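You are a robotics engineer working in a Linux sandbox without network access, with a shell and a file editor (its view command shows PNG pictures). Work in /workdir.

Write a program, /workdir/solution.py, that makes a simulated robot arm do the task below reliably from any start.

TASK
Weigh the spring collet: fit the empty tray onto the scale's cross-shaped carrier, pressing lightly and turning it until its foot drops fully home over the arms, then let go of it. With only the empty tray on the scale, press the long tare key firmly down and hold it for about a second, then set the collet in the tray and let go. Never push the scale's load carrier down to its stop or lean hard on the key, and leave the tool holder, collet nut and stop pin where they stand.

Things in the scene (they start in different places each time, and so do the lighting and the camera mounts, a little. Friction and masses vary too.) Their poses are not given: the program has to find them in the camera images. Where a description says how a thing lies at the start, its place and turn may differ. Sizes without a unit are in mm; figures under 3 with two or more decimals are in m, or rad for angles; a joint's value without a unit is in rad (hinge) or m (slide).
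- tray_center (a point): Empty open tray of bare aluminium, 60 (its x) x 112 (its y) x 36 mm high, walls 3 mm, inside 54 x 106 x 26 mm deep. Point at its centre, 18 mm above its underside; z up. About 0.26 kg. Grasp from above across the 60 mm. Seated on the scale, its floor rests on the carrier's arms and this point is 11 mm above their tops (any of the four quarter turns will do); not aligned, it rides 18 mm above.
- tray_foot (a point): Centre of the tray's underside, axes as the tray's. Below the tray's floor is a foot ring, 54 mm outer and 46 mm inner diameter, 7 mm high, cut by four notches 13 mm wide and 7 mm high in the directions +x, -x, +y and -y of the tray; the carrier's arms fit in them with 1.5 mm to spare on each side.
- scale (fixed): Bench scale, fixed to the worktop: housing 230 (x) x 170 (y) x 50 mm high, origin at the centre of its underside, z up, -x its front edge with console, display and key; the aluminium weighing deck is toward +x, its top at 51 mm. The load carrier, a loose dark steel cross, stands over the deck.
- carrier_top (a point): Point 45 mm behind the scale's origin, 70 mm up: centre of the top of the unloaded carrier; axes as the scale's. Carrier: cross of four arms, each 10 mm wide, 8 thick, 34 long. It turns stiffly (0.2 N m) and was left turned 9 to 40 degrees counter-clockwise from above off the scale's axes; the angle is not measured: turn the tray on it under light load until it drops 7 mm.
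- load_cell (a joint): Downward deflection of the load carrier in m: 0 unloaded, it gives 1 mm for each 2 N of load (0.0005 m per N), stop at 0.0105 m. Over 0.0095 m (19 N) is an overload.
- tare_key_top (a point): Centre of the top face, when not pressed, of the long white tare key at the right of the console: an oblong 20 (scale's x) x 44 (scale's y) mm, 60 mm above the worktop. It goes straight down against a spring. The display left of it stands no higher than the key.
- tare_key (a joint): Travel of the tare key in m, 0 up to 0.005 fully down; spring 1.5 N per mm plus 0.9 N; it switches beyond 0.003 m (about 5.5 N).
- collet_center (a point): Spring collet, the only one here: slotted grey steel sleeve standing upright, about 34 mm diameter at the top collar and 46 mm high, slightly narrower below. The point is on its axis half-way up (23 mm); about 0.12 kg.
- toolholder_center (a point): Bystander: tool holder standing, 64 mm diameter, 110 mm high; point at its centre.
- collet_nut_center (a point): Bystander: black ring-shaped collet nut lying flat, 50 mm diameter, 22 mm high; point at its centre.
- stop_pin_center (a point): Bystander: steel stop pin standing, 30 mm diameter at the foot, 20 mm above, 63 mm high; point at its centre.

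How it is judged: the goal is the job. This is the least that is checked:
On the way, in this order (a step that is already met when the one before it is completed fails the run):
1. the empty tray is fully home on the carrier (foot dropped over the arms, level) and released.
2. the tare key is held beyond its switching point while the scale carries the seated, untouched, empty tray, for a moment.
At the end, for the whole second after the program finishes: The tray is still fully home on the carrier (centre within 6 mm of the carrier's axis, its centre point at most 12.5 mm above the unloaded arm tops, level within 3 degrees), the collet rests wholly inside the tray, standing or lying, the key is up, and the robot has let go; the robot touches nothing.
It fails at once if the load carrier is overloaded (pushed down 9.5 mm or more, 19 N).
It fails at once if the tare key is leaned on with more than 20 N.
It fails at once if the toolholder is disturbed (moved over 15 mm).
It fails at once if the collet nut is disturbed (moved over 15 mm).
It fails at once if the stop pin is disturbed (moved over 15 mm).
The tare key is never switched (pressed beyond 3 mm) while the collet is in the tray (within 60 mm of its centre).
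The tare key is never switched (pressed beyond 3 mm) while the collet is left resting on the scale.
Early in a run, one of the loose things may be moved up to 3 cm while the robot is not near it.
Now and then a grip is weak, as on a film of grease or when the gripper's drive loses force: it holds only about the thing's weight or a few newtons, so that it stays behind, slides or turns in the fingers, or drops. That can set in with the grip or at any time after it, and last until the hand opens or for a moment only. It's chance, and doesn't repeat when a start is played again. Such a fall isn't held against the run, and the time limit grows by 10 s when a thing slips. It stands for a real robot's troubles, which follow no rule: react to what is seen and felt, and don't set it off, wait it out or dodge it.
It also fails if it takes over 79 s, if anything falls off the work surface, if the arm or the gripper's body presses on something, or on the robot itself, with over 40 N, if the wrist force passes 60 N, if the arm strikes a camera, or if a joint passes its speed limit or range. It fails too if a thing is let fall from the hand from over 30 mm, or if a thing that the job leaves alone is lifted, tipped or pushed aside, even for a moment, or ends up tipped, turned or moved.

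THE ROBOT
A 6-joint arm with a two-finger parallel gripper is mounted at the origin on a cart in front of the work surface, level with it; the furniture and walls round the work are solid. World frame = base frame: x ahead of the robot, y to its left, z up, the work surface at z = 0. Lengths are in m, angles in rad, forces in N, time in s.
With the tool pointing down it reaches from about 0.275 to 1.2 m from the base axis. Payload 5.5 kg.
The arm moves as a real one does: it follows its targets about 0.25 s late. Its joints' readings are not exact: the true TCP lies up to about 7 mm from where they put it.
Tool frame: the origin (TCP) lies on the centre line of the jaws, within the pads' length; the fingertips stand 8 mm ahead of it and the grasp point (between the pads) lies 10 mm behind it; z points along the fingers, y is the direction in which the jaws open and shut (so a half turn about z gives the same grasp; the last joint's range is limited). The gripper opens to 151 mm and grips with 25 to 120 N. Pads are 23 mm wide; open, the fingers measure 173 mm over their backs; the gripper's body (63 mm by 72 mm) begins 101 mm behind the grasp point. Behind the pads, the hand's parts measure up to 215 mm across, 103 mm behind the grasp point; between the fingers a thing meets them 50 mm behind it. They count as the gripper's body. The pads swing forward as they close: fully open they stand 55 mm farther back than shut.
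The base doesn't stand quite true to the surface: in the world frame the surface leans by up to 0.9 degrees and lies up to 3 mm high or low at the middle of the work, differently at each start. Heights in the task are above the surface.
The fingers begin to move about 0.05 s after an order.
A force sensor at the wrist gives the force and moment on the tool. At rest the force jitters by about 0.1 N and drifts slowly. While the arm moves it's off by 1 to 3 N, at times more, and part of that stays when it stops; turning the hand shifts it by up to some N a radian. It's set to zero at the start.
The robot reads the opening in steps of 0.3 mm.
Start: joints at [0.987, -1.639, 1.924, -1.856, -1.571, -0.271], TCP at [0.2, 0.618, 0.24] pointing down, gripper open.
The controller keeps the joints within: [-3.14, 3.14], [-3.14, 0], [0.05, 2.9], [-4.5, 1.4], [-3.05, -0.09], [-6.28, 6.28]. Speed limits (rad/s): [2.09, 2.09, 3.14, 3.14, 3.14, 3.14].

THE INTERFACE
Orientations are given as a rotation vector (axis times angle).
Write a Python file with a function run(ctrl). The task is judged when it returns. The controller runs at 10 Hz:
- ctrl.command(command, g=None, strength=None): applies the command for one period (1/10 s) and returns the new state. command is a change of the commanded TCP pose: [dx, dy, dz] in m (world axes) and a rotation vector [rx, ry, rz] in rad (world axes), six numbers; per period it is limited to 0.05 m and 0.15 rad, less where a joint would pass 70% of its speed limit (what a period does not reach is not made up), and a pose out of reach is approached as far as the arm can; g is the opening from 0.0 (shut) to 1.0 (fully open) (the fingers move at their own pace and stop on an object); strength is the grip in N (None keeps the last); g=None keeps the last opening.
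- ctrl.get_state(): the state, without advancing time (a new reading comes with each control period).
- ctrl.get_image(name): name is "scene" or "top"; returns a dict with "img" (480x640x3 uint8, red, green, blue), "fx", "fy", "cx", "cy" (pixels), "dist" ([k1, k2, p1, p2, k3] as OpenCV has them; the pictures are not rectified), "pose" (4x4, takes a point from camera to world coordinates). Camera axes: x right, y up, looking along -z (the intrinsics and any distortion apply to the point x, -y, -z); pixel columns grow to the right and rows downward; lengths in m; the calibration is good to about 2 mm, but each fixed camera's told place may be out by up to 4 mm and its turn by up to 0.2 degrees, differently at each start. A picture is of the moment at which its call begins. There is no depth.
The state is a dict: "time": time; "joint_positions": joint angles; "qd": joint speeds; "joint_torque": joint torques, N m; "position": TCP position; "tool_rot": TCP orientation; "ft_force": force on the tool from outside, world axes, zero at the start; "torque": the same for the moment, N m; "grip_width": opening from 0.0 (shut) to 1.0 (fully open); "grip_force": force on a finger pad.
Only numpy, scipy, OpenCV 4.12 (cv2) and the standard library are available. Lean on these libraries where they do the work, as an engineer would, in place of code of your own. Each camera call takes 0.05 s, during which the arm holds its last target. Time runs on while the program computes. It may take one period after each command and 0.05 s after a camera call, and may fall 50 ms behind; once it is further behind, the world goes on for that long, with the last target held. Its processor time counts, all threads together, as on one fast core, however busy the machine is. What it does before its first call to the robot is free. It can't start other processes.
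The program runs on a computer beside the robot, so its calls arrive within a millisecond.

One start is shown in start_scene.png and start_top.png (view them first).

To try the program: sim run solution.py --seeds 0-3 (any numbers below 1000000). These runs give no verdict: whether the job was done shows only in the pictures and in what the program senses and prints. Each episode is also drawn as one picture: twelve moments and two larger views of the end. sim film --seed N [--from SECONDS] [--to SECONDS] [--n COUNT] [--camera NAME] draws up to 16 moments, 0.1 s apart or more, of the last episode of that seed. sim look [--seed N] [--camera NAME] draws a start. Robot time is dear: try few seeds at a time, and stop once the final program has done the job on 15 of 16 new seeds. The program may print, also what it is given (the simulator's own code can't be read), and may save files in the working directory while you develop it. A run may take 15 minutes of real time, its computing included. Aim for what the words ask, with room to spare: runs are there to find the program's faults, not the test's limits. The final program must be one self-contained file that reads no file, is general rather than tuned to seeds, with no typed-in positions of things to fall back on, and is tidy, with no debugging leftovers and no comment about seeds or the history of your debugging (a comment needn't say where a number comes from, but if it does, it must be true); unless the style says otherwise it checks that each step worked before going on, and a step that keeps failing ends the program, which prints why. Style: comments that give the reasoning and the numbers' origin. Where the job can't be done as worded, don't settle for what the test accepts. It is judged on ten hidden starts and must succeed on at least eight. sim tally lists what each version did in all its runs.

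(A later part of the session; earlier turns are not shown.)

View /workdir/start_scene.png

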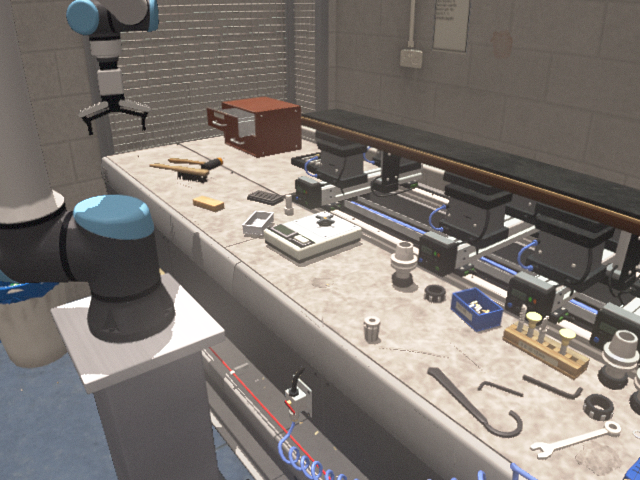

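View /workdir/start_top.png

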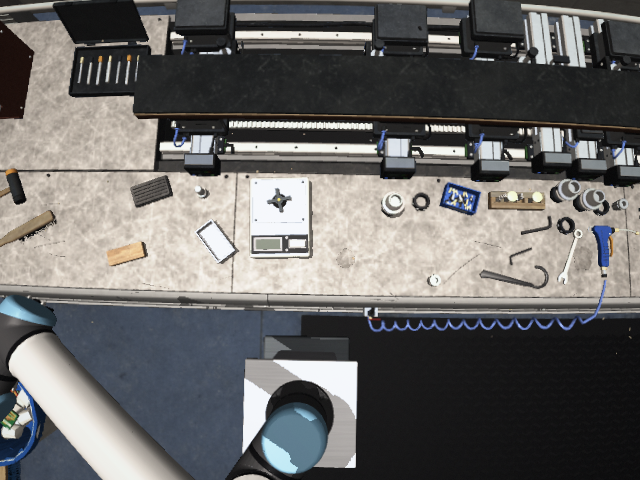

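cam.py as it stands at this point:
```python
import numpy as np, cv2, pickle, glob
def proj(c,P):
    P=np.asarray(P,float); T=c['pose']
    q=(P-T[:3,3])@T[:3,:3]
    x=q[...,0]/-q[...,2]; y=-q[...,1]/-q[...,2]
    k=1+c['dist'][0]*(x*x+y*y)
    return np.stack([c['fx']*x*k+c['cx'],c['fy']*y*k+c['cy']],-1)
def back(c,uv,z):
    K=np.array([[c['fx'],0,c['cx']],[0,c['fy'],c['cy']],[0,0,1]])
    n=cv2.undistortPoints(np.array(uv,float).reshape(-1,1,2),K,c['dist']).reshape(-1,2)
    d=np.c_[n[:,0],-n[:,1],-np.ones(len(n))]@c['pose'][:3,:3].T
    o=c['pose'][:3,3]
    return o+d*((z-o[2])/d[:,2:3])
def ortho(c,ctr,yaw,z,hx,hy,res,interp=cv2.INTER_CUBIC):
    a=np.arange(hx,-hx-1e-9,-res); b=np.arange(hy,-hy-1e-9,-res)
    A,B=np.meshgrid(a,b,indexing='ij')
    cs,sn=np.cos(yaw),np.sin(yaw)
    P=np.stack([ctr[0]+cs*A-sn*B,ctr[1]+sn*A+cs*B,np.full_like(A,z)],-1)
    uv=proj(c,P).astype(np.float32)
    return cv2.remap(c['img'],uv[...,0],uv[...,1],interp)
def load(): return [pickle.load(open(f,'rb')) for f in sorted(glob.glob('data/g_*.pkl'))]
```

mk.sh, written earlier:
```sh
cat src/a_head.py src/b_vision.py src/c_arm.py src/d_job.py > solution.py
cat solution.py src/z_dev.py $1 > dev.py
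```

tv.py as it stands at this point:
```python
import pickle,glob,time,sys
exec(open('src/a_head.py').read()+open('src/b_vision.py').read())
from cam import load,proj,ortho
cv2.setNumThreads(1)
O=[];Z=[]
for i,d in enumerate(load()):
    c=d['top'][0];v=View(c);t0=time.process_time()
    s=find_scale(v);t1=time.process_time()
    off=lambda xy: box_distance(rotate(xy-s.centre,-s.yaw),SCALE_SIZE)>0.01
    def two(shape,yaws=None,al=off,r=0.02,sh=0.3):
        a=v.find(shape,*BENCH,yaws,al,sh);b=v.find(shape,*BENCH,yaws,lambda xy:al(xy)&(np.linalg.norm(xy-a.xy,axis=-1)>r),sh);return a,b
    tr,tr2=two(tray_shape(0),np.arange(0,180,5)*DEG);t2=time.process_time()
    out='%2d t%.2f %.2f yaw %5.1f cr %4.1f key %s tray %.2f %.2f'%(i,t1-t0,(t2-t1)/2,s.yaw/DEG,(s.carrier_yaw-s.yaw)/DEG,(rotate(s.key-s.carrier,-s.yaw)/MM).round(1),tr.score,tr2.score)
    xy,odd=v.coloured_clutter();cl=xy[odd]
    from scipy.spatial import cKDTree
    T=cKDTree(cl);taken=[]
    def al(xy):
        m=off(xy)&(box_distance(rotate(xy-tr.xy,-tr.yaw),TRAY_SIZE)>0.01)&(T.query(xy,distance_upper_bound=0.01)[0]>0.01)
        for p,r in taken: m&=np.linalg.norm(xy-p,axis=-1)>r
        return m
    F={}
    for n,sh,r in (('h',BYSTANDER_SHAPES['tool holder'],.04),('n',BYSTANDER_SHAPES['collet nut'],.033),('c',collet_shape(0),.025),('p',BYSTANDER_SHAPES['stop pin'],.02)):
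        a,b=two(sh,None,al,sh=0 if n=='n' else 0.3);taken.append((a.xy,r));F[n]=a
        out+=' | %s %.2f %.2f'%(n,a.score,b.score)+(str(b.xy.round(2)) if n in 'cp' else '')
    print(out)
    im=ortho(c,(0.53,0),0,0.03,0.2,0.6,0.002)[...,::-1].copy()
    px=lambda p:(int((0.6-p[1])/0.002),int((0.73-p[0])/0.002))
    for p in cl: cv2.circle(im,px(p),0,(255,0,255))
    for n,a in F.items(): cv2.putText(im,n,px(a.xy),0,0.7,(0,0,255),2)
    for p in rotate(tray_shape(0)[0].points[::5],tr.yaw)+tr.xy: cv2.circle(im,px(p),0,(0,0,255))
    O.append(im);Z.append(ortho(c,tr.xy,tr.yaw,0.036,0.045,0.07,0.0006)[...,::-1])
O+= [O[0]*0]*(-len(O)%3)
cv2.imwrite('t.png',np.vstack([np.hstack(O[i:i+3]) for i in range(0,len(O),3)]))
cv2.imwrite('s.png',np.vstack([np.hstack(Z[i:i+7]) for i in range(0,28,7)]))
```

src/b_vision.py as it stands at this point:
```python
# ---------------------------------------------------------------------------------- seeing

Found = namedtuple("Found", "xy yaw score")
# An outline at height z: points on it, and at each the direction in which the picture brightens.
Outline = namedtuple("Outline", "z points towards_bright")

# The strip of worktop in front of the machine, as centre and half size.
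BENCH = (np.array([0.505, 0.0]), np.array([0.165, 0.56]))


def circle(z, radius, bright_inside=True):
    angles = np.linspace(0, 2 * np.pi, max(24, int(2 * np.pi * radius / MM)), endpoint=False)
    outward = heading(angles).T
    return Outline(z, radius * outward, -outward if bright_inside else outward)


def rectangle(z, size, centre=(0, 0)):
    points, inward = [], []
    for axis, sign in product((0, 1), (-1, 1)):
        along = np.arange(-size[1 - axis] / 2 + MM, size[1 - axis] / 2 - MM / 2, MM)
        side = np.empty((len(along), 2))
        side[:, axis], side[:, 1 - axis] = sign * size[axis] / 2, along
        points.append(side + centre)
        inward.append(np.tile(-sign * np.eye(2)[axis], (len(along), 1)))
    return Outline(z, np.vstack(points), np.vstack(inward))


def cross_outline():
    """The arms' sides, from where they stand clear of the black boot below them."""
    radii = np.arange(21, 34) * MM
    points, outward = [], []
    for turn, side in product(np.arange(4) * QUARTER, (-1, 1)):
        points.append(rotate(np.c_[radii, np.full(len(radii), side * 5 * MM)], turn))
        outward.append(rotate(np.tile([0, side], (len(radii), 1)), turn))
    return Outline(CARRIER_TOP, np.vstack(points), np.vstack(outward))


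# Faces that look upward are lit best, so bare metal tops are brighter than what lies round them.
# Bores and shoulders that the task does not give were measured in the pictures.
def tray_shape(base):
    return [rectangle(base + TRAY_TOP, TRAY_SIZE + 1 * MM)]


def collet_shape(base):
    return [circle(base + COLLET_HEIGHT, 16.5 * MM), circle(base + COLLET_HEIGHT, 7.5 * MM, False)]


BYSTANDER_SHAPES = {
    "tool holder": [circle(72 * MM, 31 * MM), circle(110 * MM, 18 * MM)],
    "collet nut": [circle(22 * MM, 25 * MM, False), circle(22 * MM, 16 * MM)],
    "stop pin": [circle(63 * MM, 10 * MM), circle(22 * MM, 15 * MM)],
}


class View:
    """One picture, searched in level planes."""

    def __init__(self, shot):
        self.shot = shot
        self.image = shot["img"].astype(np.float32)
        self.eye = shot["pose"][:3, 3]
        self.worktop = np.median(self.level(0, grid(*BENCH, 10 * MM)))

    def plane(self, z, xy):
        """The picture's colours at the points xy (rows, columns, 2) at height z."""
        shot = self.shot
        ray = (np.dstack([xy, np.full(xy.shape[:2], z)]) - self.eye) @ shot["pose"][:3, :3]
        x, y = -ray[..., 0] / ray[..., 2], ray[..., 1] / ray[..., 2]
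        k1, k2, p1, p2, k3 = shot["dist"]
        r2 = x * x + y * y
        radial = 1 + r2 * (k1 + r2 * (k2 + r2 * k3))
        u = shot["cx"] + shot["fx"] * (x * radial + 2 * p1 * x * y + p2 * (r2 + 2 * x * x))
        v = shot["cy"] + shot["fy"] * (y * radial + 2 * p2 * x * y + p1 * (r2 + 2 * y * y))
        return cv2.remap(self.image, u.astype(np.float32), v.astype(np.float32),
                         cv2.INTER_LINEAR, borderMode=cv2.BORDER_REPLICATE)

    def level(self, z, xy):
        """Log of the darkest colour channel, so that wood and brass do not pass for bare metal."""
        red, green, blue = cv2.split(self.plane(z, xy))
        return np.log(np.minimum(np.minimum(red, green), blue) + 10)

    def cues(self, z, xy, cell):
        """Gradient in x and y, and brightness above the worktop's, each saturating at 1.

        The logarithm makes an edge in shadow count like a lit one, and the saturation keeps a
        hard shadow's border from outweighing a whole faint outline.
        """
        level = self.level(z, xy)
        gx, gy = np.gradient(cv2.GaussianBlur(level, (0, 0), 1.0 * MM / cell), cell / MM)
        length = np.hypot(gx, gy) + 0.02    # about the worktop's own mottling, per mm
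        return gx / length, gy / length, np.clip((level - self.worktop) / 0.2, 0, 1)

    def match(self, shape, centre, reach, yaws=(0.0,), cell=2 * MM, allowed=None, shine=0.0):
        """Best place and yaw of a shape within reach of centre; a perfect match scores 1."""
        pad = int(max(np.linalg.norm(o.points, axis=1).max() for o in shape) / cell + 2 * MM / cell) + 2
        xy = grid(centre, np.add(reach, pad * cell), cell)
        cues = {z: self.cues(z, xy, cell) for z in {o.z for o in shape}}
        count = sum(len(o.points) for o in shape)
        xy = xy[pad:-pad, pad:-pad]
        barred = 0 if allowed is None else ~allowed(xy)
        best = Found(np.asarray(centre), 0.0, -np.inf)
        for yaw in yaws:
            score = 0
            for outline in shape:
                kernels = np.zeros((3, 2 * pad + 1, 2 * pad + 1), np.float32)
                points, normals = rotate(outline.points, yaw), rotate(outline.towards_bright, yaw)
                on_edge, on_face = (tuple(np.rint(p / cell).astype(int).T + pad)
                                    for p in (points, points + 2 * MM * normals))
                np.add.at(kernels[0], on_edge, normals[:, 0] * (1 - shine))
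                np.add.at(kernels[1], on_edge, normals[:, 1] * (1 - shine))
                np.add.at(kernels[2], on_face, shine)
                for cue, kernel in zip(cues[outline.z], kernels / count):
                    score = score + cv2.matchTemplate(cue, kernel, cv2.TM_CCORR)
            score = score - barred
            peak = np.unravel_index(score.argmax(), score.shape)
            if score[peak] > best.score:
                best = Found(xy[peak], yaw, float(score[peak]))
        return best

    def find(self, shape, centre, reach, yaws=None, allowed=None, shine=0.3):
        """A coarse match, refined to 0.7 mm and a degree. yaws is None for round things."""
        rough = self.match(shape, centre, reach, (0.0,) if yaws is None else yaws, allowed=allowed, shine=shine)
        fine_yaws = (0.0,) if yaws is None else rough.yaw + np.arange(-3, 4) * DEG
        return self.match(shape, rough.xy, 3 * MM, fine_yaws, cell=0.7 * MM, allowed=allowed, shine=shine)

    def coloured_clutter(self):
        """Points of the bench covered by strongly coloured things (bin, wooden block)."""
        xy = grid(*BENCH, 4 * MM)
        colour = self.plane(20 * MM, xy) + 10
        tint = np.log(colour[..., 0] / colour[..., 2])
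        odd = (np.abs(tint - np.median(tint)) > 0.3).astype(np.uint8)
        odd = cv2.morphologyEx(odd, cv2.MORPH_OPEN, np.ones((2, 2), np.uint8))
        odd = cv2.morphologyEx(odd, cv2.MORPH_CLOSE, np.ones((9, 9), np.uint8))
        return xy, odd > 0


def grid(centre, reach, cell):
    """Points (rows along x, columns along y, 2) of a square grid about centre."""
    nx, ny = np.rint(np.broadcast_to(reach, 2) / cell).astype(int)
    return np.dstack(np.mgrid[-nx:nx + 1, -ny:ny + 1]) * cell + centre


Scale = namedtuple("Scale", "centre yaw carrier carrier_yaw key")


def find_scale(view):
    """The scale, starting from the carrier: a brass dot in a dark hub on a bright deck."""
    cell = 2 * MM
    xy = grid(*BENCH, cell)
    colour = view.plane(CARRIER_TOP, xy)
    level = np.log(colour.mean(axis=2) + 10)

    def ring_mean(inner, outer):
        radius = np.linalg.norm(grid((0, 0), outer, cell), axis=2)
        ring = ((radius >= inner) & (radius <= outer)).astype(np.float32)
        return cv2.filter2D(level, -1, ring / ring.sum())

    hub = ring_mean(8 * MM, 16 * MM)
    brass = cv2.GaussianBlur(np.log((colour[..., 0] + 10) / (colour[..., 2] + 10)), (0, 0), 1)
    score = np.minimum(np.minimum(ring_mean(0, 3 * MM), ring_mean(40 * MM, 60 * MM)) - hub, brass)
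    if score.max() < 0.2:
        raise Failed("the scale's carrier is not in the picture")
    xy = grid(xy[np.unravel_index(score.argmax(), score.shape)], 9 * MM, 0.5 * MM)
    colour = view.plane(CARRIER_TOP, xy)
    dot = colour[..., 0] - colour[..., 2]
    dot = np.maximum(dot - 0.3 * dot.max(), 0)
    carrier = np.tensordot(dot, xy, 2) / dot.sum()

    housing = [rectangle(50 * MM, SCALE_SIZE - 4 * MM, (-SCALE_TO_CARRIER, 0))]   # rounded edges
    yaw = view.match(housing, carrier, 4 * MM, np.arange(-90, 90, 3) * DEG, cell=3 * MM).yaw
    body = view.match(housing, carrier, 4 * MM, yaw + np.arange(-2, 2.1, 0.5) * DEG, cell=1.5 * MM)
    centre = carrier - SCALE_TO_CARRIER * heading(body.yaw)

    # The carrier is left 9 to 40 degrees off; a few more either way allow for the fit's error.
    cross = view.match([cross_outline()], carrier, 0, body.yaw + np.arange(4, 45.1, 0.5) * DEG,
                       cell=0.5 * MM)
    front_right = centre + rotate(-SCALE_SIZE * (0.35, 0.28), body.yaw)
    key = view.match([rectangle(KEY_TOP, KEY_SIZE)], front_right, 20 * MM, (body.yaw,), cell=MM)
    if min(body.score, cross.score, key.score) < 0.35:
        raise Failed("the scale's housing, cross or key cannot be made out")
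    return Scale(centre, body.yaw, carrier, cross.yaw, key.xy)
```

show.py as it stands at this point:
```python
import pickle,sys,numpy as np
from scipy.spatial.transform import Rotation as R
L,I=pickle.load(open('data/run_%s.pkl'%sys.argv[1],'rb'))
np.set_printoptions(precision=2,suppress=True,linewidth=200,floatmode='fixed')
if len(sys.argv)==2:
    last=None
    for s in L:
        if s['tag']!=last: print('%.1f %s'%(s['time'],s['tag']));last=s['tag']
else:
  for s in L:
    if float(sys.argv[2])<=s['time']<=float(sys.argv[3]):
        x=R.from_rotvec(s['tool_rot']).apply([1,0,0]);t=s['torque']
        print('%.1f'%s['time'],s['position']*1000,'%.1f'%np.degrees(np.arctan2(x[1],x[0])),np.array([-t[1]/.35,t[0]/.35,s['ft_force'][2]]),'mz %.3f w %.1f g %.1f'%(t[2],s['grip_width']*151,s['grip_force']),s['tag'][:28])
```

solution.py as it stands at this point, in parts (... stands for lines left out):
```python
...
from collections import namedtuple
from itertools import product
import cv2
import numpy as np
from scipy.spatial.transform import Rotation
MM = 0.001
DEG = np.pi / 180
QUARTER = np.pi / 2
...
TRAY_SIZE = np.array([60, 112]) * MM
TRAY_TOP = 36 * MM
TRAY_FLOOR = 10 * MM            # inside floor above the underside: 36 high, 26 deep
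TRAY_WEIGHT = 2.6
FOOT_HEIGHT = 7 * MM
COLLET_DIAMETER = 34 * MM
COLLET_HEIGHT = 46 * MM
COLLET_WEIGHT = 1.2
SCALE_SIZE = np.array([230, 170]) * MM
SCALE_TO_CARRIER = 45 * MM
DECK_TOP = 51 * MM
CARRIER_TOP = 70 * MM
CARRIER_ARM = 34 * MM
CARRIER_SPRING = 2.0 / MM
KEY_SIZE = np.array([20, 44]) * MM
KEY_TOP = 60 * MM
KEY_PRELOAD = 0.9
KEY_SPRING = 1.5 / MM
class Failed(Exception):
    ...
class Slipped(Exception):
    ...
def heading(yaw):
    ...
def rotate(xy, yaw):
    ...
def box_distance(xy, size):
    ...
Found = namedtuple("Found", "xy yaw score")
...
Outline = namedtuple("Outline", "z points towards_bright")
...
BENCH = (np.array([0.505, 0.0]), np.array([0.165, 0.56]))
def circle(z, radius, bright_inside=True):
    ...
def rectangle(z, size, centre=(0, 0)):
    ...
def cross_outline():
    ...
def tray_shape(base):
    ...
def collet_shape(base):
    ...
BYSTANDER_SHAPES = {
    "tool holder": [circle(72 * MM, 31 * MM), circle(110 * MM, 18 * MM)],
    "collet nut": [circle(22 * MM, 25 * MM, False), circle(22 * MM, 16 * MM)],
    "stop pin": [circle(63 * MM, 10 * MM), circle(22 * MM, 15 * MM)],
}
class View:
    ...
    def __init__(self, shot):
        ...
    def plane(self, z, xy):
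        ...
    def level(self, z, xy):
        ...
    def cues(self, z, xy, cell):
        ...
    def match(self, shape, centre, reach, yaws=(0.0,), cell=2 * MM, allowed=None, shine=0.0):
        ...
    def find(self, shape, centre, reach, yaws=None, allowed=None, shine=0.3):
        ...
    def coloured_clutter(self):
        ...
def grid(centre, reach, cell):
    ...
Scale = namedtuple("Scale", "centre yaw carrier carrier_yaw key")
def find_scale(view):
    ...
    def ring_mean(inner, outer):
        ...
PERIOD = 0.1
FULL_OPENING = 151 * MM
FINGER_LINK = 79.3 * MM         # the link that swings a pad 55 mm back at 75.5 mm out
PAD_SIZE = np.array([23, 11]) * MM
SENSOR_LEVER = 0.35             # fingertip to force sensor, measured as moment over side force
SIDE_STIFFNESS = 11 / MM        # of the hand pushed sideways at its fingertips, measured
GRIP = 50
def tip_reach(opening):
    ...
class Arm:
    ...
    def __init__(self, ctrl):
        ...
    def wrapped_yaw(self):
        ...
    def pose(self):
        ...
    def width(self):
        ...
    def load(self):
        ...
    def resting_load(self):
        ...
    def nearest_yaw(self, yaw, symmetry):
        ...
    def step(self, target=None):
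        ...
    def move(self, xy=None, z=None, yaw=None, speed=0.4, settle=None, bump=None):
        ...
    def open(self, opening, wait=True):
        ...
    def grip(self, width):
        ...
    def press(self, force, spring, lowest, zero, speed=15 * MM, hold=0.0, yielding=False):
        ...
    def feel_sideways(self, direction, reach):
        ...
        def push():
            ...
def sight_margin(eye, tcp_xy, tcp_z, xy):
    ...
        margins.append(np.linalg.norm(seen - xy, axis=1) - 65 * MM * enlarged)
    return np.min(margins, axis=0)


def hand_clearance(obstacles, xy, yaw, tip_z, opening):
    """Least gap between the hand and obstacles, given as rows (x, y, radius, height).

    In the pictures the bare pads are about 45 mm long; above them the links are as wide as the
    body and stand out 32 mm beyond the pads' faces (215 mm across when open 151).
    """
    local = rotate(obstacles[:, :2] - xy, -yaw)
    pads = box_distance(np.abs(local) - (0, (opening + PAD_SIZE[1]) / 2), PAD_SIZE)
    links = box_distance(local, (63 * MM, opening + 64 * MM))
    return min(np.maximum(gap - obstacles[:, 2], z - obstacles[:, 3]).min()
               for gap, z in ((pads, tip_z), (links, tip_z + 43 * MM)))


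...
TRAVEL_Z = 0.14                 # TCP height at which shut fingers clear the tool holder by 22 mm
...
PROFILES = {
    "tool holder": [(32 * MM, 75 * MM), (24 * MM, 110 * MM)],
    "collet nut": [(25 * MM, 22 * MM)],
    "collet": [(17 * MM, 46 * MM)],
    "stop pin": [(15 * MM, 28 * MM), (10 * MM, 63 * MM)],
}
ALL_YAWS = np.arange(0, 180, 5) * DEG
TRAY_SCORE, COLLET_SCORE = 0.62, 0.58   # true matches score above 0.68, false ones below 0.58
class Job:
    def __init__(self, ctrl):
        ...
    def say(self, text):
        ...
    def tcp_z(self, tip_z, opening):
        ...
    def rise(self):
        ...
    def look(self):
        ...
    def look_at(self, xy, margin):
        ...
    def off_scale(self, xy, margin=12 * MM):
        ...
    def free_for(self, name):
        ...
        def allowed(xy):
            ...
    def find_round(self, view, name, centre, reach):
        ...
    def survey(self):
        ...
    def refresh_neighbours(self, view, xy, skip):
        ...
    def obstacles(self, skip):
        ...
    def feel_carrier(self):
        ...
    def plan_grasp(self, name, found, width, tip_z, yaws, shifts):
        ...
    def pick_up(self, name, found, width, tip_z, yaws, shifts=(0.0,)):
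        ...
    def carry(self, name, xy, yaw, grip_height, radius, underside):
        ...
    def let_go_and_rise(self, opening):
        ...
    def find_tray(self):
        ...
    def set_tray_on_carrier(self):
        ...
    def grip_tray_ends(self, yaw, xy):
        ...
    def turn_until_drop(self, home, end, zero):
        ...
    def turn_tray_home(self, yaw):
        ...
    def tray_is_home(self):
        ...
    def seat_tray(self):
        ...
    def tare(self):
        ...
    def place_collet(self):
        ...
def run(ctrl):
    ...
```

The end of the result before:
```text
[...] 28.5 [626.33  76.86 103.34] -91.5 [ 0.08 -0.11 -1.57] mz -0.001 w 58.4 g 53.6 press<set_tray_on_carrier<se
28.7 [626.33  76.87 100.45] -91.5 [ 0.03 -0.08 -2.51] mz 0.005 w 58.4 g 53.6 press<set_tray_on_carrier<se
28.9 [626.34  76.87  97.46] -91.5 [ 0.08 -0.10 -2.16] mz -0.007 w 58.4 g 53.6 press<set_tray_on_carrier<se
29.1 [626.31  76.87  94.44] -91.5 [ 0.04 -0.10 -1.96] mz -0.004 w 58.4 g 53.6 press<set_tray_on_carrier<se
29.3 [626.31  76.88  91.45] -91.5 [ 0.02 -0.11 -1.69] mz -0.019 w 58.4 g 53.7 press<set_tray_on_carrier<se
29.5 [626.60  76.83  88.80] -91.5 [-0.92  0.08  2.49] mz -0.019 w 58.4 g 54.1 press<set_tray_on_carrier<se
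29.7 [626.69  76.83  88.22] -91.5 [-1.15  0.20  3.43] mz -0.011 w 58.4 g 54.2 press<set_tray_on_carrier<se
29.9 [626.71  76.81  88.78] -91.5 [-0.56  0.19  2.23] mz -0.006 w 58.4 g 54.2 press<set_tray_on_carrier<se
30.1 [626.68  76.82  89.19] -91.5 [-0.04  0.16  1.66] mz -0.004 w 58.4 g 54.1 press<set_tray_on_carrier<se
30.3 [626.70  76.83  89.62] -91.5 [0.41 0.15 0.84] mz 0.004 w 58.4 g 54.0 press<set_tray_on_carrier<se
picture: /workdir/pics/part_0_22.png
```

```bash
cd /workdir; python3 - <<'E'
s=open('src/c_arm.py').read()
s=s.replace("GRIP = 50","GRIP = 40                       # ample for 2.6 N; more would only press the thing into the bench")
a=s.index('    In the pictures the bare pads');
s=s[:a]+'''    The bare pads are 40 mm long in the pictures. Above them the knuckles slope out to the links,
    which stand 32 mm beyond the pads' faces (215 mm across when open 151).
    """
    local = rotate(obstacles[:, :2] - xy, -yaw)
    tiers = [(box_distance(np.abs(local) - (0, (opening + PAD_SIZE[1]) / 2), PAD_SIZE), 0),
             (box_distance(local, (40 * MM, opening + 44 * MM)), 40 * MM),
             (box_distance(local, (63 * MM, opening + 64 * MM)), 50 * MM)]
    return min(np.maximum(gap - obstacles[:, 2], tip_z + above - obstacles[:, 3]).min()
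               for gap, above in tiers)


'''
open('src/c_arm.py','w').write(s)
E
cat > dropx.py <<'E'
def run(ctrl):
    import pickle
    job=Job(ctrl);arm=job.arm;job.survey();I=[job.first_view.shot];home=arm.target.copy();sc=job.scale
    def snap():
        arm.open(FULL_OPENING,False);job.rise();arm.move((0.3,0.55),settle=0.01);I.append(ctrl.get_image('top'))
        pickle.dump(I,open('data/drop_%.4f.pkl'%I[0]['pose'][0,3],'wb'))
    job.surface_z=0.003
    arm.move(z=0.2)
    c=job.places['collet'];t=job.places['tray']
    job.pick_up('collet',c,0.034,0.022,np.arange(0,180,15)*DEG)
    arm.move(z=0.085);arm.move(c.xy+(0.02,-np.sign(c.xy[1])*0.05),settle=0.003)
    for i in range(6): arm.state=ctrl.command([0,0,0,0.1,0,0],0,40)
    for i in range(5): arm.state=ctrl.command([0,0,-0.008,0,0,0],0,40)
    arm.target[2]-=0.04
    for i in range(3): arm.step()
    arm.open(0.06);arm.move(z=0.14)
    for i in range(6): arm.state=ctrl.command([0,0,0,-0.1,0,0],0.4,40)
    snap()
    job.pick_up('tray',t,0.06,0.02,[t.yaw+QUARTER])
    arm.move(z=0.15);arm.move(sc.carrier+(-0.02,np.sign(t.xy[1])*0.04),settle=0.003);arm.move(z=0.108,settle=0.002);arm.open(0.1)
    snap()
E
sh mk.sh; cat solution.py dropx.py > dev2.py; sim run dev2.py --seeds 10,20,11,5
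python3 - <<'E'
from cam import *
o=[]
for f in sorted(glob.glob('data/drop_*')):
    I=pickle.load(open(f,'rb'));print(f,len(I))
    o.append(ortho(I[-1],(0.51,0),0,0.03,0.2,0.55,0.0008)[...,::-1])
cv2.imwrite('t.png',np.vstack(o))
E
```

View /workdir/t.png

```text
seed 10: ran (22.22 s, 0.57 s of it while the program computed)
  peaks (forces smoothed over 0.04 s; joint_speed as a share of its limit): {'wrist_N': 11.09, 'joint_speed': 0.52}
  printed:
      0.9 s  collet at [0.37 0.31], 12 mm of room for the fingers
     10.0 s  tray at [ 0.43  -0.376], 12 mm of room for the fingers
seed 20: ran (22.57 s, 0.62 s of it while the program computed)
  peaks (forces smoothed over 0.04 s; joint_speed as a share of its limit): {'wrist_N': 13.03, 'joint_speed': 0.52}
  printed:
      1.1 s  collet at [0.469 0.331], 12 mm of room for the fingers
     10.3 s  tray at [ 0.421 -0.373], 12 mm of room for the fingers
seed 11: stopped at 15.24 s: the program stopped with an error, or used up its computing time (15.24 s, 0.64 s of it while the program computed)
  peaks (forces smoothed over 0.04 s; joint_speed as a share of its limit): {'wrist_N': 52.83, 'joint_speed': 0.55}
  printed:
    Traceback (most recent call last):
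      File "/workdir/dev2.py", line 845, in run
        job.pick_up('tray',t,0.06,0.02,[t.yaw+QUARTER])
        ~~~~~~~~~~~^^^^^^^^^^^^^^^^^^^^^^^^^^^^^^^^^^^^
      File "/workdir/dev2.py", line 643, in pick_up
        raise Slipped(f"no firm grip ({arm.width / MM:.0f} mm, "
    program.Slipped: no firm grip (5 mm, 36 N)
      1.1 s  collet at [0.407 0.38 ], 12 mm of room for the fingers
     10.0 s  tray at [ 0.405 -0.43 ], 12 mm of room for the fingers
seed 5: ran (22.06 s, 0.61 s of it while the program computed)
  peaks (forces smoothed over 0.04 s; joint_speed as a share of its limit): {'wrist_N': 11.72, 'joint_speed': 0.47}
  printed:
      1.1 s  collet at [0.363 0.361], 12 mm of room for the fingers
     10.0 s  tray at [ 0.488 -0.322], 11 mm of room for the fingers
seed 5 drawn, picture: /workdir/pics/film_38_5.png
seed 10 drawn, picture: /workdir/pics/film_38_10.png
seed 11 drawn, picture: /workdir/pics/film_38_11.png
seed 20 drawn, picture: /workdir/pics/film_38_20.png
4 run
data/drop_0.2907.pkl 2
data/drop_0.2971.pkl 3
data/drop_0.3143.pkl 3
data/drop_0.3234.pkl 3
```

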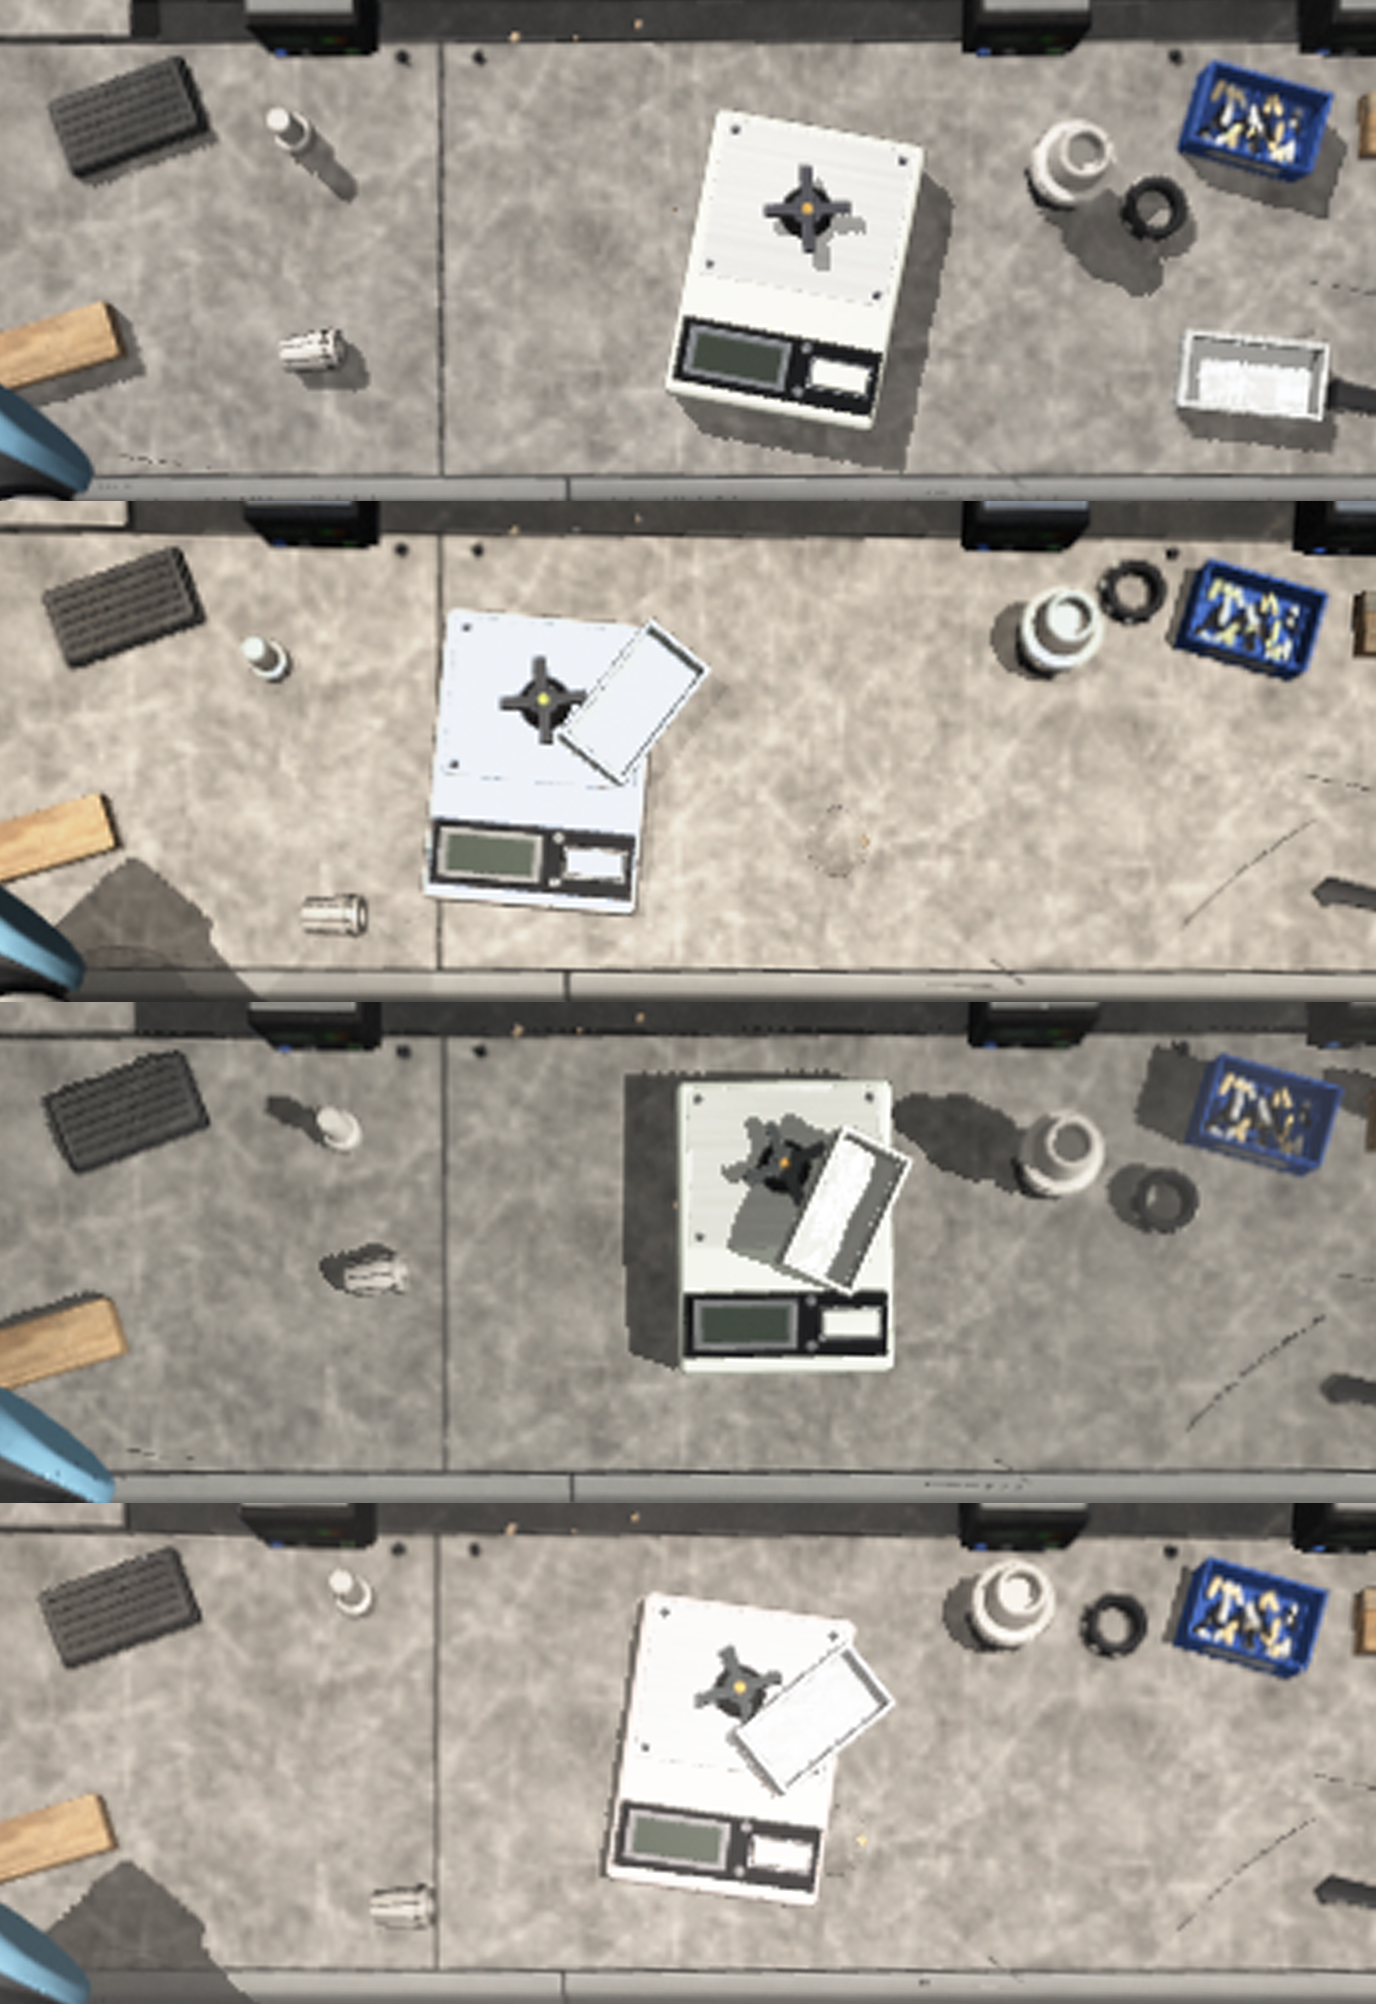

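```bash
cd /workdir; sim film --seed 11 --from 0 --to 9 --n 16 --camera top; sim film --seed 26 --from 0 --to 15 --n 16 --camera scene
python3 - <<'E'
s=open('src/b_vision.py').read()
s=s.replace('''    def __init__(self, shot):
        self.shot = shot
''','''    def __init__(self, shot, before=None):
        """before: an earlier View; if given, only what has changed since then is seen."""
        self.shot, self.before = shot, before
''')
s=s.replace('''        return gx / length, gy / length, np.clip((level - self.worktop) / 0.2, 0, 1)
''','''        cues = gx / length, gy / length, np.clip((level - self.worktop) / 0.2, 0, 1)
        if self.before is None:
            return cues
        change = cv2.GaussianBlur(np.abs(level - self.before.level(z, xy)), (0, 0), 2 * MM / cell)
        return [cue * (change > 0.04) for cue in cues]
''')
s=s.replace('''    def coloured_clutter(''','''    def find_lying_collet(self, base, allowed):
        """A lying collet has hardly any outline, but its slots stripe it along its axis."""
        cell, size = 2 * MM, np.array([COLLET_HEIGHT, COLLET_DIAMETER])
        xy, barred = grid(*BENCH, cell), ~allowed(grid(*BENCH, cell))
        gx, gy, _ = self.cues(base + 0.75 * COLLET_DIAMETER, xy, cell)
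        best = Found(BENCH[0], 0.0, -np.inf)
        for yaw in np.arange(0, 180, 7.5) * DEG:
            outside = box_distance(rotate(grid((0, 0), 40 * MM, cell), -yaw), size)
            body, border = outside <= 0, (outside > 3 * MM) & (outside < 9 * MM)
            across = (gy * np.cos(yaw) - gx * np.sin(yaw)).astype(np.float32) ** 2
            score = cv2.filter2D(across, -1, body / body.sum() - 0.5 * border / border.sum())
            peak = np.unravel_index((score - barred).argmax(), score.shape)
            if score[peak] > best.score:
                best = Found(xy[peak], yaw, float(score[peak]))
        return best

    def coloured_clutter(''')
s=s.replace('''def collet_shape(''','''def tray_rim_shape(base):
    """Against the white scale only the shaded walls show: the outer or the inner one of a side."""
    inner = rectangle(base + TRAY_TOP, TRAY_SIZE - 7 * MM)
    return tray_shape(base) + [inner._replace(towards_bright=-inner.towards_bright)]


def collet_shape(''')
open('src/b_vision.py','w').write(s)
E
cat > tr.py <<'E'
import pickle,glob,time,sys
exec(open('src/a_head.py').read()+open('src/b_vision.py').read())
from cam import ortho
O=[];Z=[]
for f in sorted(glob.glob('data/drop_*')):
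    I=pickle.load(open(f,'rb'));v0=View(I[0]);s=find_scale(v0);v=View(I[-1],v0)
    d=lambda xy: box_distance(rotate(xy-s.centre,-s.yaw),SCALE_SIZE)
    off=lambda xy:(d(xy)>0.012)&(xy[...,1]<0.45)
    t0=time.process_time();a=v.find_lying_collet(0,off);t1=time.process_time()
    b=v.find_lying_collet(0,lambda xy:off(xy)&(np.linalg.norm(xy-a.xy,axis=-1)>0.04))
    print(f,a,b,t1-t0);O.append(ortho(I[-1],a.xy,a.yaw,0.025,0.05,0.05,0.0004))
    print(' standing',View(I[-1]).find(collet_shape(0),a.xy,0.03).score)
    for vv in (v,View(I[-1])):
        Y=np.arange(0,180,5)*DEG
        a=vv.find(tray_rim_shape(0.056),s.centre,0.14,Y,lambda xy:d(xy)<0.012,0)
        b=vv.find(tray_rim_shape(0.056),s.centre,0.14,Y,lambda xy:(d(xy)<0.012)&(np.linalg.norm(xy-a.xy,axis=-1)>0.02),0)
        print('  ',a,b.score)
        if vv is v: Z.append(ortho(I[-1],a.xy,a.yaw,0.092,0.075,0.075,0.0006))
    print('  bench tray',View(I[-1]).find(tray_shape(0),*BENCH,Y,lambda xy:d(xy)>0.012))
for o in O+Z: o[125,::3]=(255,0,0);o[::3,125]=(255,0,0)
cv2.imwrite('t.png',np.vstack([np.hstack(O),np.hstack(Z)])[...,::-1])
for k in ('0.3143','0.3325','0.3005'):
    L,I=pickle.load(open('data/run_%s.pkl'%k,'rb'));v0=View(I[0][2]);c=v0.find(collet_shape(0),*BENCH,allowed=lambda xy:abs(xy[...,1])>0.2)
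    for t,n,im in I: print(k,'%.1f'%t,[ (f.xy.round(4),round(f.score,2)) for f in (View(im).find(collet_shape(0),c.xy,0.045,shine=sh) for sh in (0,0.3))])
E
python3 tr.py
```

View /workdir/t.png

```text
picture: /workdir/pics/part_1_11.png
picture: /workdir/pics/part_2_26.png
data/drop_0.2907.pkl Found(xy=array([ 0.403, -0.51 ]), yaw=np.float64(2.8797932657906435), score=0.3478149175643921) Found(xy=array([0.429, 0.302]), yaw=np.float64(1.8325957145940461), score=0.29557493329048157) 0.2093055829999999
 standing 0.4430544674396515
   Found(xy=array([ 0.41317894, -0.09076745]), yaw=np.float64(2.9321531433504733), score=0.01599332131445408) 0.018623298034071922
   Found(xy=array([ 0.41597894, -0.04466745]), yaw=np.float64(2.9496064358704173), score=0.5421789288520813) 0.5247364640235901
  bench tray Found(xy=array([ 0.4103, -0.4513]), yaw=np.float64(3.0368728984701336), score=0.8416163921356201)
data/drop_0.2971.pkl Found(xy=array([0.379, 0.284]), yaw=np.float64(1.5707963267948966), score=0.3636789917945862) Found(xy=array([0.597, 0.006]), yaw=np.float64(0.9162978572970231), score=0.28454744815826416) 0.22828071299999975
 standing 0.3170751929283142
   Found(xy=array([0.53899303, 0.03712519]), yaw=np.float64(0.9075712110370514), score=0.49541568756103516) 0.27788299322128296
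   Found(xy=array([0.41559303, 0.09312519]), yaw=np.float64(3.0543261909900767), score=0.4182521402835846) 0.38524800539016724
  bench tray Found(xy=array([0.3677, 0.138 ]), yaw=np.float64(-0.03490658503988659), score=0.6132267117500305)
data/drop_0.3143.pkl Found(xy=array([0.501, 0.254]), yaw=np.float64(1.8325957145940461), score=0.33011093735694885) Found(xy=array([ 0.559, -0.174]), yaw=np.float64(2.748893571891069), score=0.18537044525146484) 0.18310814099999995
 standing 0.319930762052536
   Found(xy=array([ 0.53281075, -0.12324065]), yaw=np.float64(1.1519173063162575), score=0.4848359227180481) 0.29999834299087524
   Found(xy=array([ 0.53281075, -0.12324065]), yaw=np.float64(1.1344640137963142), score=0.49106666445732117) 0.4654895067214966
  bench tray Found(xy=array([ 0.395 , -0.0507]), yaw=np.float64(0.0), score=0.4593084752559662)
data/drop_0.3234.pkl Found(xy=array([0.389, 0.228]), yaw=np.float64(1.5707963267948966), score=0.29453179240226746) Found(xy=array([ 0.575, -0.148]), yaw=np.float64(0.6544984694978736), score=0.283122718334198) 0.1786284689999995
 standing 0.2470780462026596
   Found(xy=array([ 0.52884213, -0.10027126]), yaw=np.float64(0.6806784082777885), score=0.48316437005996704) 0.28351324796676636
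   Found(xy=array([4.34142130e-01, 3.28738991e-04]), yaw=np.float64(3.001966313430247), score=0.4669204354286194) 0.45063069462776184
  bench tray Found(xy=array([ 0.3737, -0.0447]), yaw=np.float64(3.01941960595019), score=0.4829341769218445)
0.3143 0.1 [(array([0.469 , 0.3313]), 0.75), (array([0.469 , 0.3313]), 0.82)]
0.3143 19.0 [(array([0.469 , 0.3326]), 0.61), (array([0.469 , 0.3326]), 0.43)]
0.3143 45.6 [(array([0.5017, 0.3226]), 0.27), (array([0.4484, 0.3132]), 0.37)]
0.3325 0.1 [(array([0.4883, 0.2806]), 0.69), (array([0.4883, 0.2813]), 0.72)]
0.3325 20.4 [(array([0.4883, 0.2806]), 0.68), (array([0.4883, 0.2813]), 0.74)]
0.3325 53.0 [(array([0.4883, 0.2806]), 0.68), (array([0.4883, 0.2813]), 0.74)]
0.3325 63.7 [(array([0.5343, 0.2853]), 0.27), (array([0.5343, 0.2853]), 0.19)]
0.3005 0.1 [(array([ 0.4903, -0.242 ]), 0.62), (array([ 0.4903, -0.242 ]), 0.72)]
0.3005 15.1 [(array([ 0.4896, -0.2413]), 0.61), (array([ 0.4903, -0.242 ]), 0.72)]
0.3005 40.1 [(array([ 0.4896, -0.2413]), 0.61), (array([ 0.4903, -0.242 ]), 0.72)]
```

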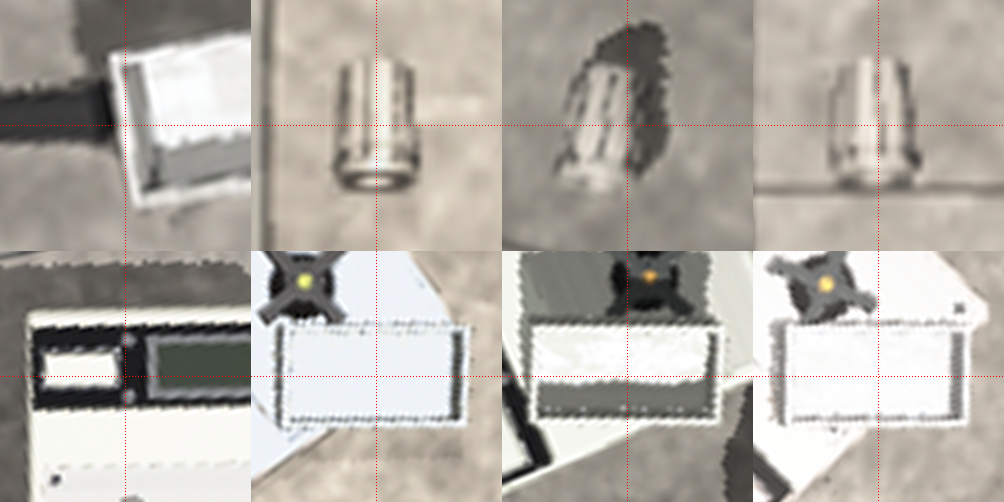

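View /workdir/pics/part_1_11.png

View /workdir/pics/part_2_26.png

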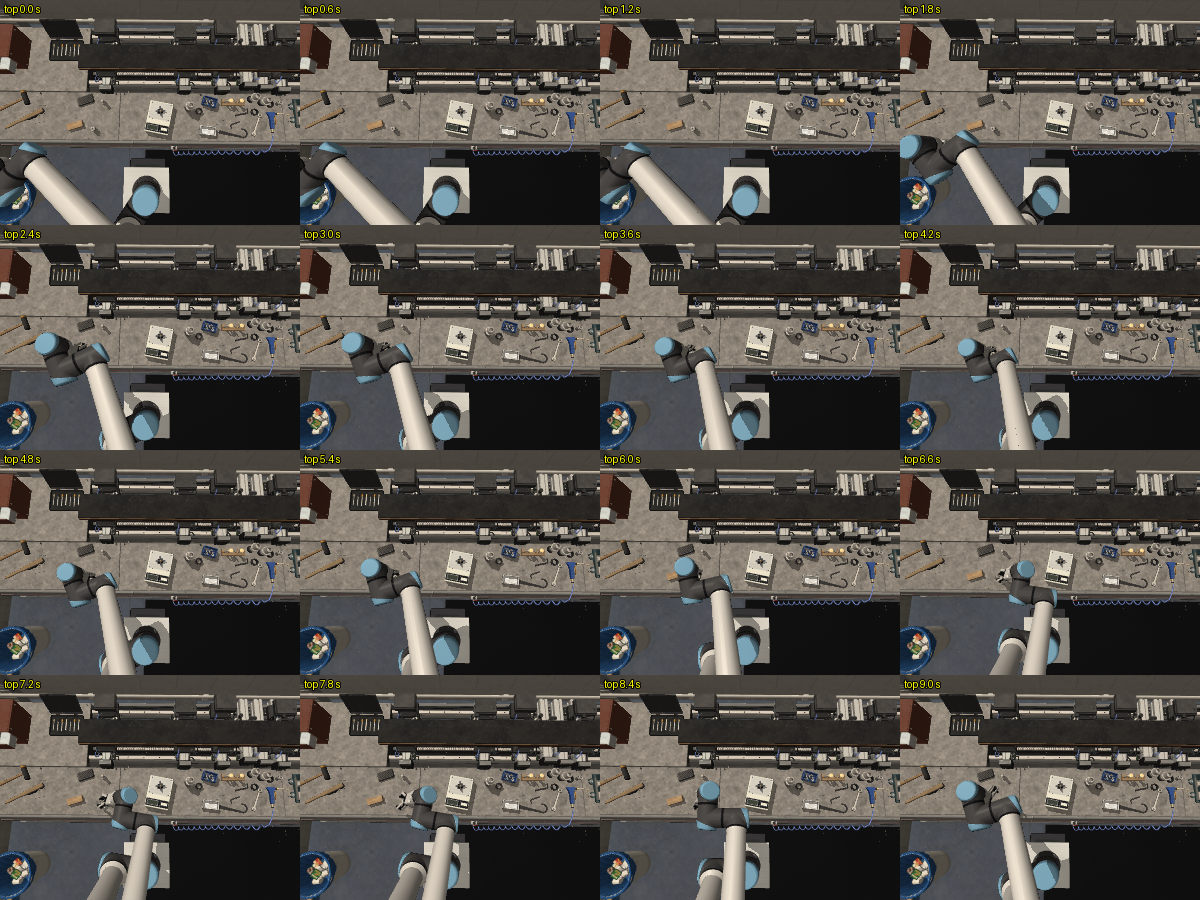

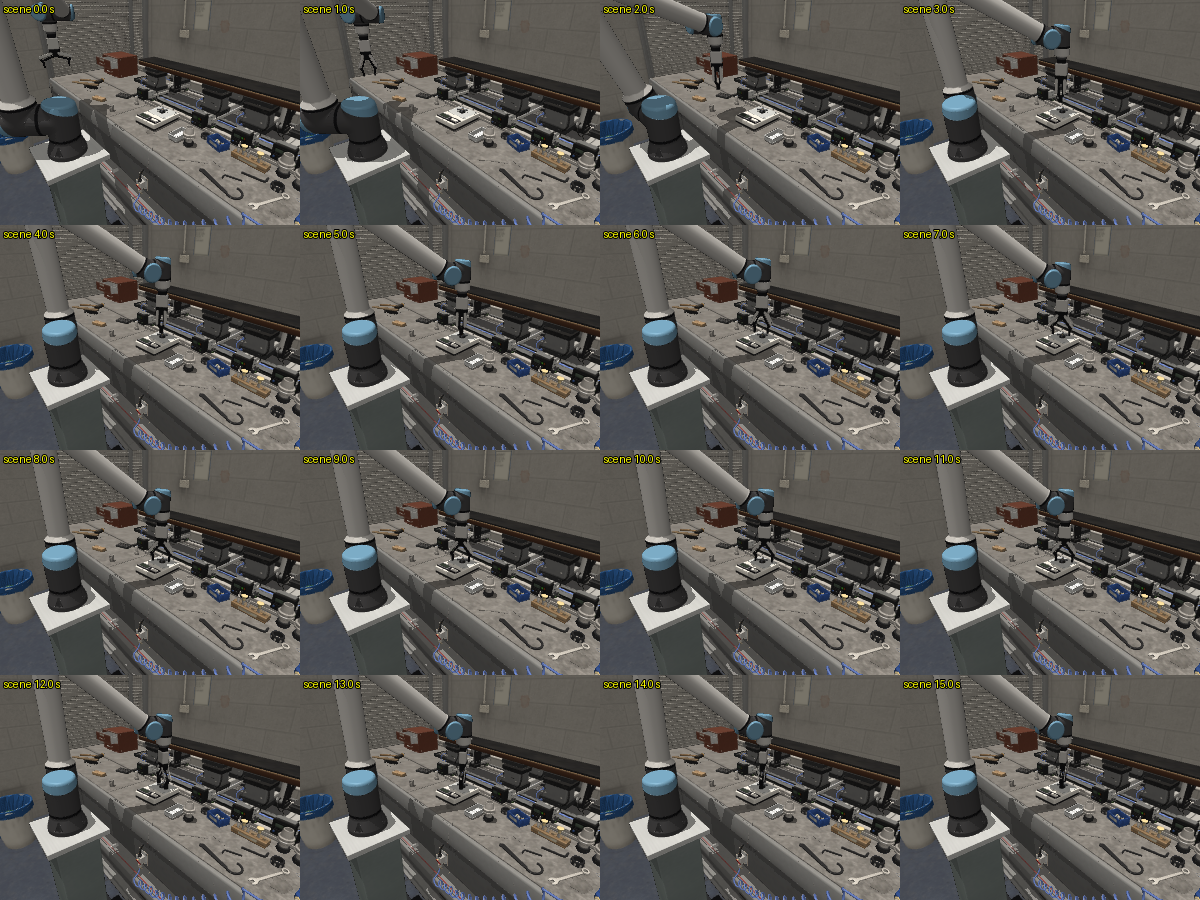

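```bash
cd /workdir; cat > tp.py <<'E'
import pickle,glob,time,sys
exec(open('src/a_head.py').read()+open('src/b_vision.py').read())
from cam import load
S=[]
for d in load():
    v=View(d['top'][0]);s=find_scale(v)
    dd=lambda xy,s=s: box_distance(rotate(xy-s.centre,-s.yaw),SCALE_SIZE)
    tr=v.find(tray_shape(0),*BENCH,np.arange(0,180,5)*DEG,lambda xy:dd(xy)>0.03)
    tk=[(v.find(sh,*BENCH,None,lambda xy:dd(xy)>0.02,k).xy,r) for sh,r,k in((BYSTANDER_SHAPES['tool holder'],.044,.3),(BYSTANDER_SHAPES['collet nut'],.037,0),(collet_shape(0),.029,.3))]
    def al(xy,dd=dd,tr=tr,tk=tk):
        m=(dd(xy)>0.018)&(box_distance(rotate(xy-tr.xy,-tr.yaw),TRAY_SIZE)>0.012)
        for p,r in tk: m&=np.linalg.norm(xy-p,axis=-1)>r
        return m
    S.append((v,al))
for name,sh in dict(cur=[circle(.063,.01),circle(.022,.015)],top=[circle(.063,.01)],t9=[circle(.063,.009)],t2=[circle(.063,.0095),circle(.063,.0095),circle(.022,.015)],f15=[circle(.063,.0095),circle(.015,.015)],f28=[circle(.063,.0095),circle(.028,.015)],t3=[circle(.063,.0095)]*3+[circle(.022,.015)]).items():
  for k in (0.3,0.5):
    A=[];B=[];bad=0
    for v,al in S:
        a=v.find(sh,*BENCH,None,al,k);b=v.find(sh,*BENCH,None,lambda xy:al(xy)&(np.linalg.norm(xy-a.xy,axis=-1)>0.025),k)
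        A.append(a.score);B.append(b.score);bad+=not(a.xy[0]>0.55 and 0.13<a.xy[1]<0.43)
    A=np.array(A);B=np.array(B);print(name,k,'bad',bad,'min %.2f maxfalse %.2f margin'%(A.min(),B.max()),np.sort(A-B)[:4].round(2))
E
python3 tp.py
```

```text
cur 0.3 bad 1 min 0.42 maxfalse 0.46 margin [-0.01  0.06  0.12  0.13]
cur 0.5 bad 1 min 0.47 maxfalse 0.51 margin [0.   0.02 0.07 0.08]
top 0.3 bad 0 min 0.67 maxfalse 0.66 margin [0.1  0.11 0.12 0.13]
top 0.5 bad 1 min 0.60 maxfalse 0.65 margin [-0.05  0.07  0.1   0.11]
t9 0.3 bad 0 min 0.79 maxfalse 0.68 margin [0.14 0.19 0.19 0.2 ]
t9 0.5 bad 0 min 0.81 maxfalse 0.67 margin [0.21 0.22 0.23 0.25]
t2 0.3 bad 0 min 0.54 maxfalse 0.47 margin [0.1  0.16 0.19 0.2 ]
t2 0.5 bad 0 min 0.57 maxfalse 0.53 margin [0.09 0.1  0.13 0.14]
f15 0.3 bad 2 min 0.41 maxfalse 0.46 margin [0.01 0.02 0.1  0.11]
f15 0.5 bad 1 min 0.46 maxfalse 0.51 margin [0.01 0.02 0.05 0.06]
f28 0.3 bad 2 min 0.43 maxfalse 0.46 margin [0.02 0.05 0.12 0.12]
f28 0.5 bad 2 min 0.45 maxfalse 0.50 margin [0.   0.   0.09 0.09]
t3 0.3 bad 0 min 0.59 maxfalse 0.49 margin [0.13 0.2  0.21 0.23]
t3 0.5 bad 0 min 0.60 maxfalse 0.54 margin [0.11 0.13 0.14 0.16]
```

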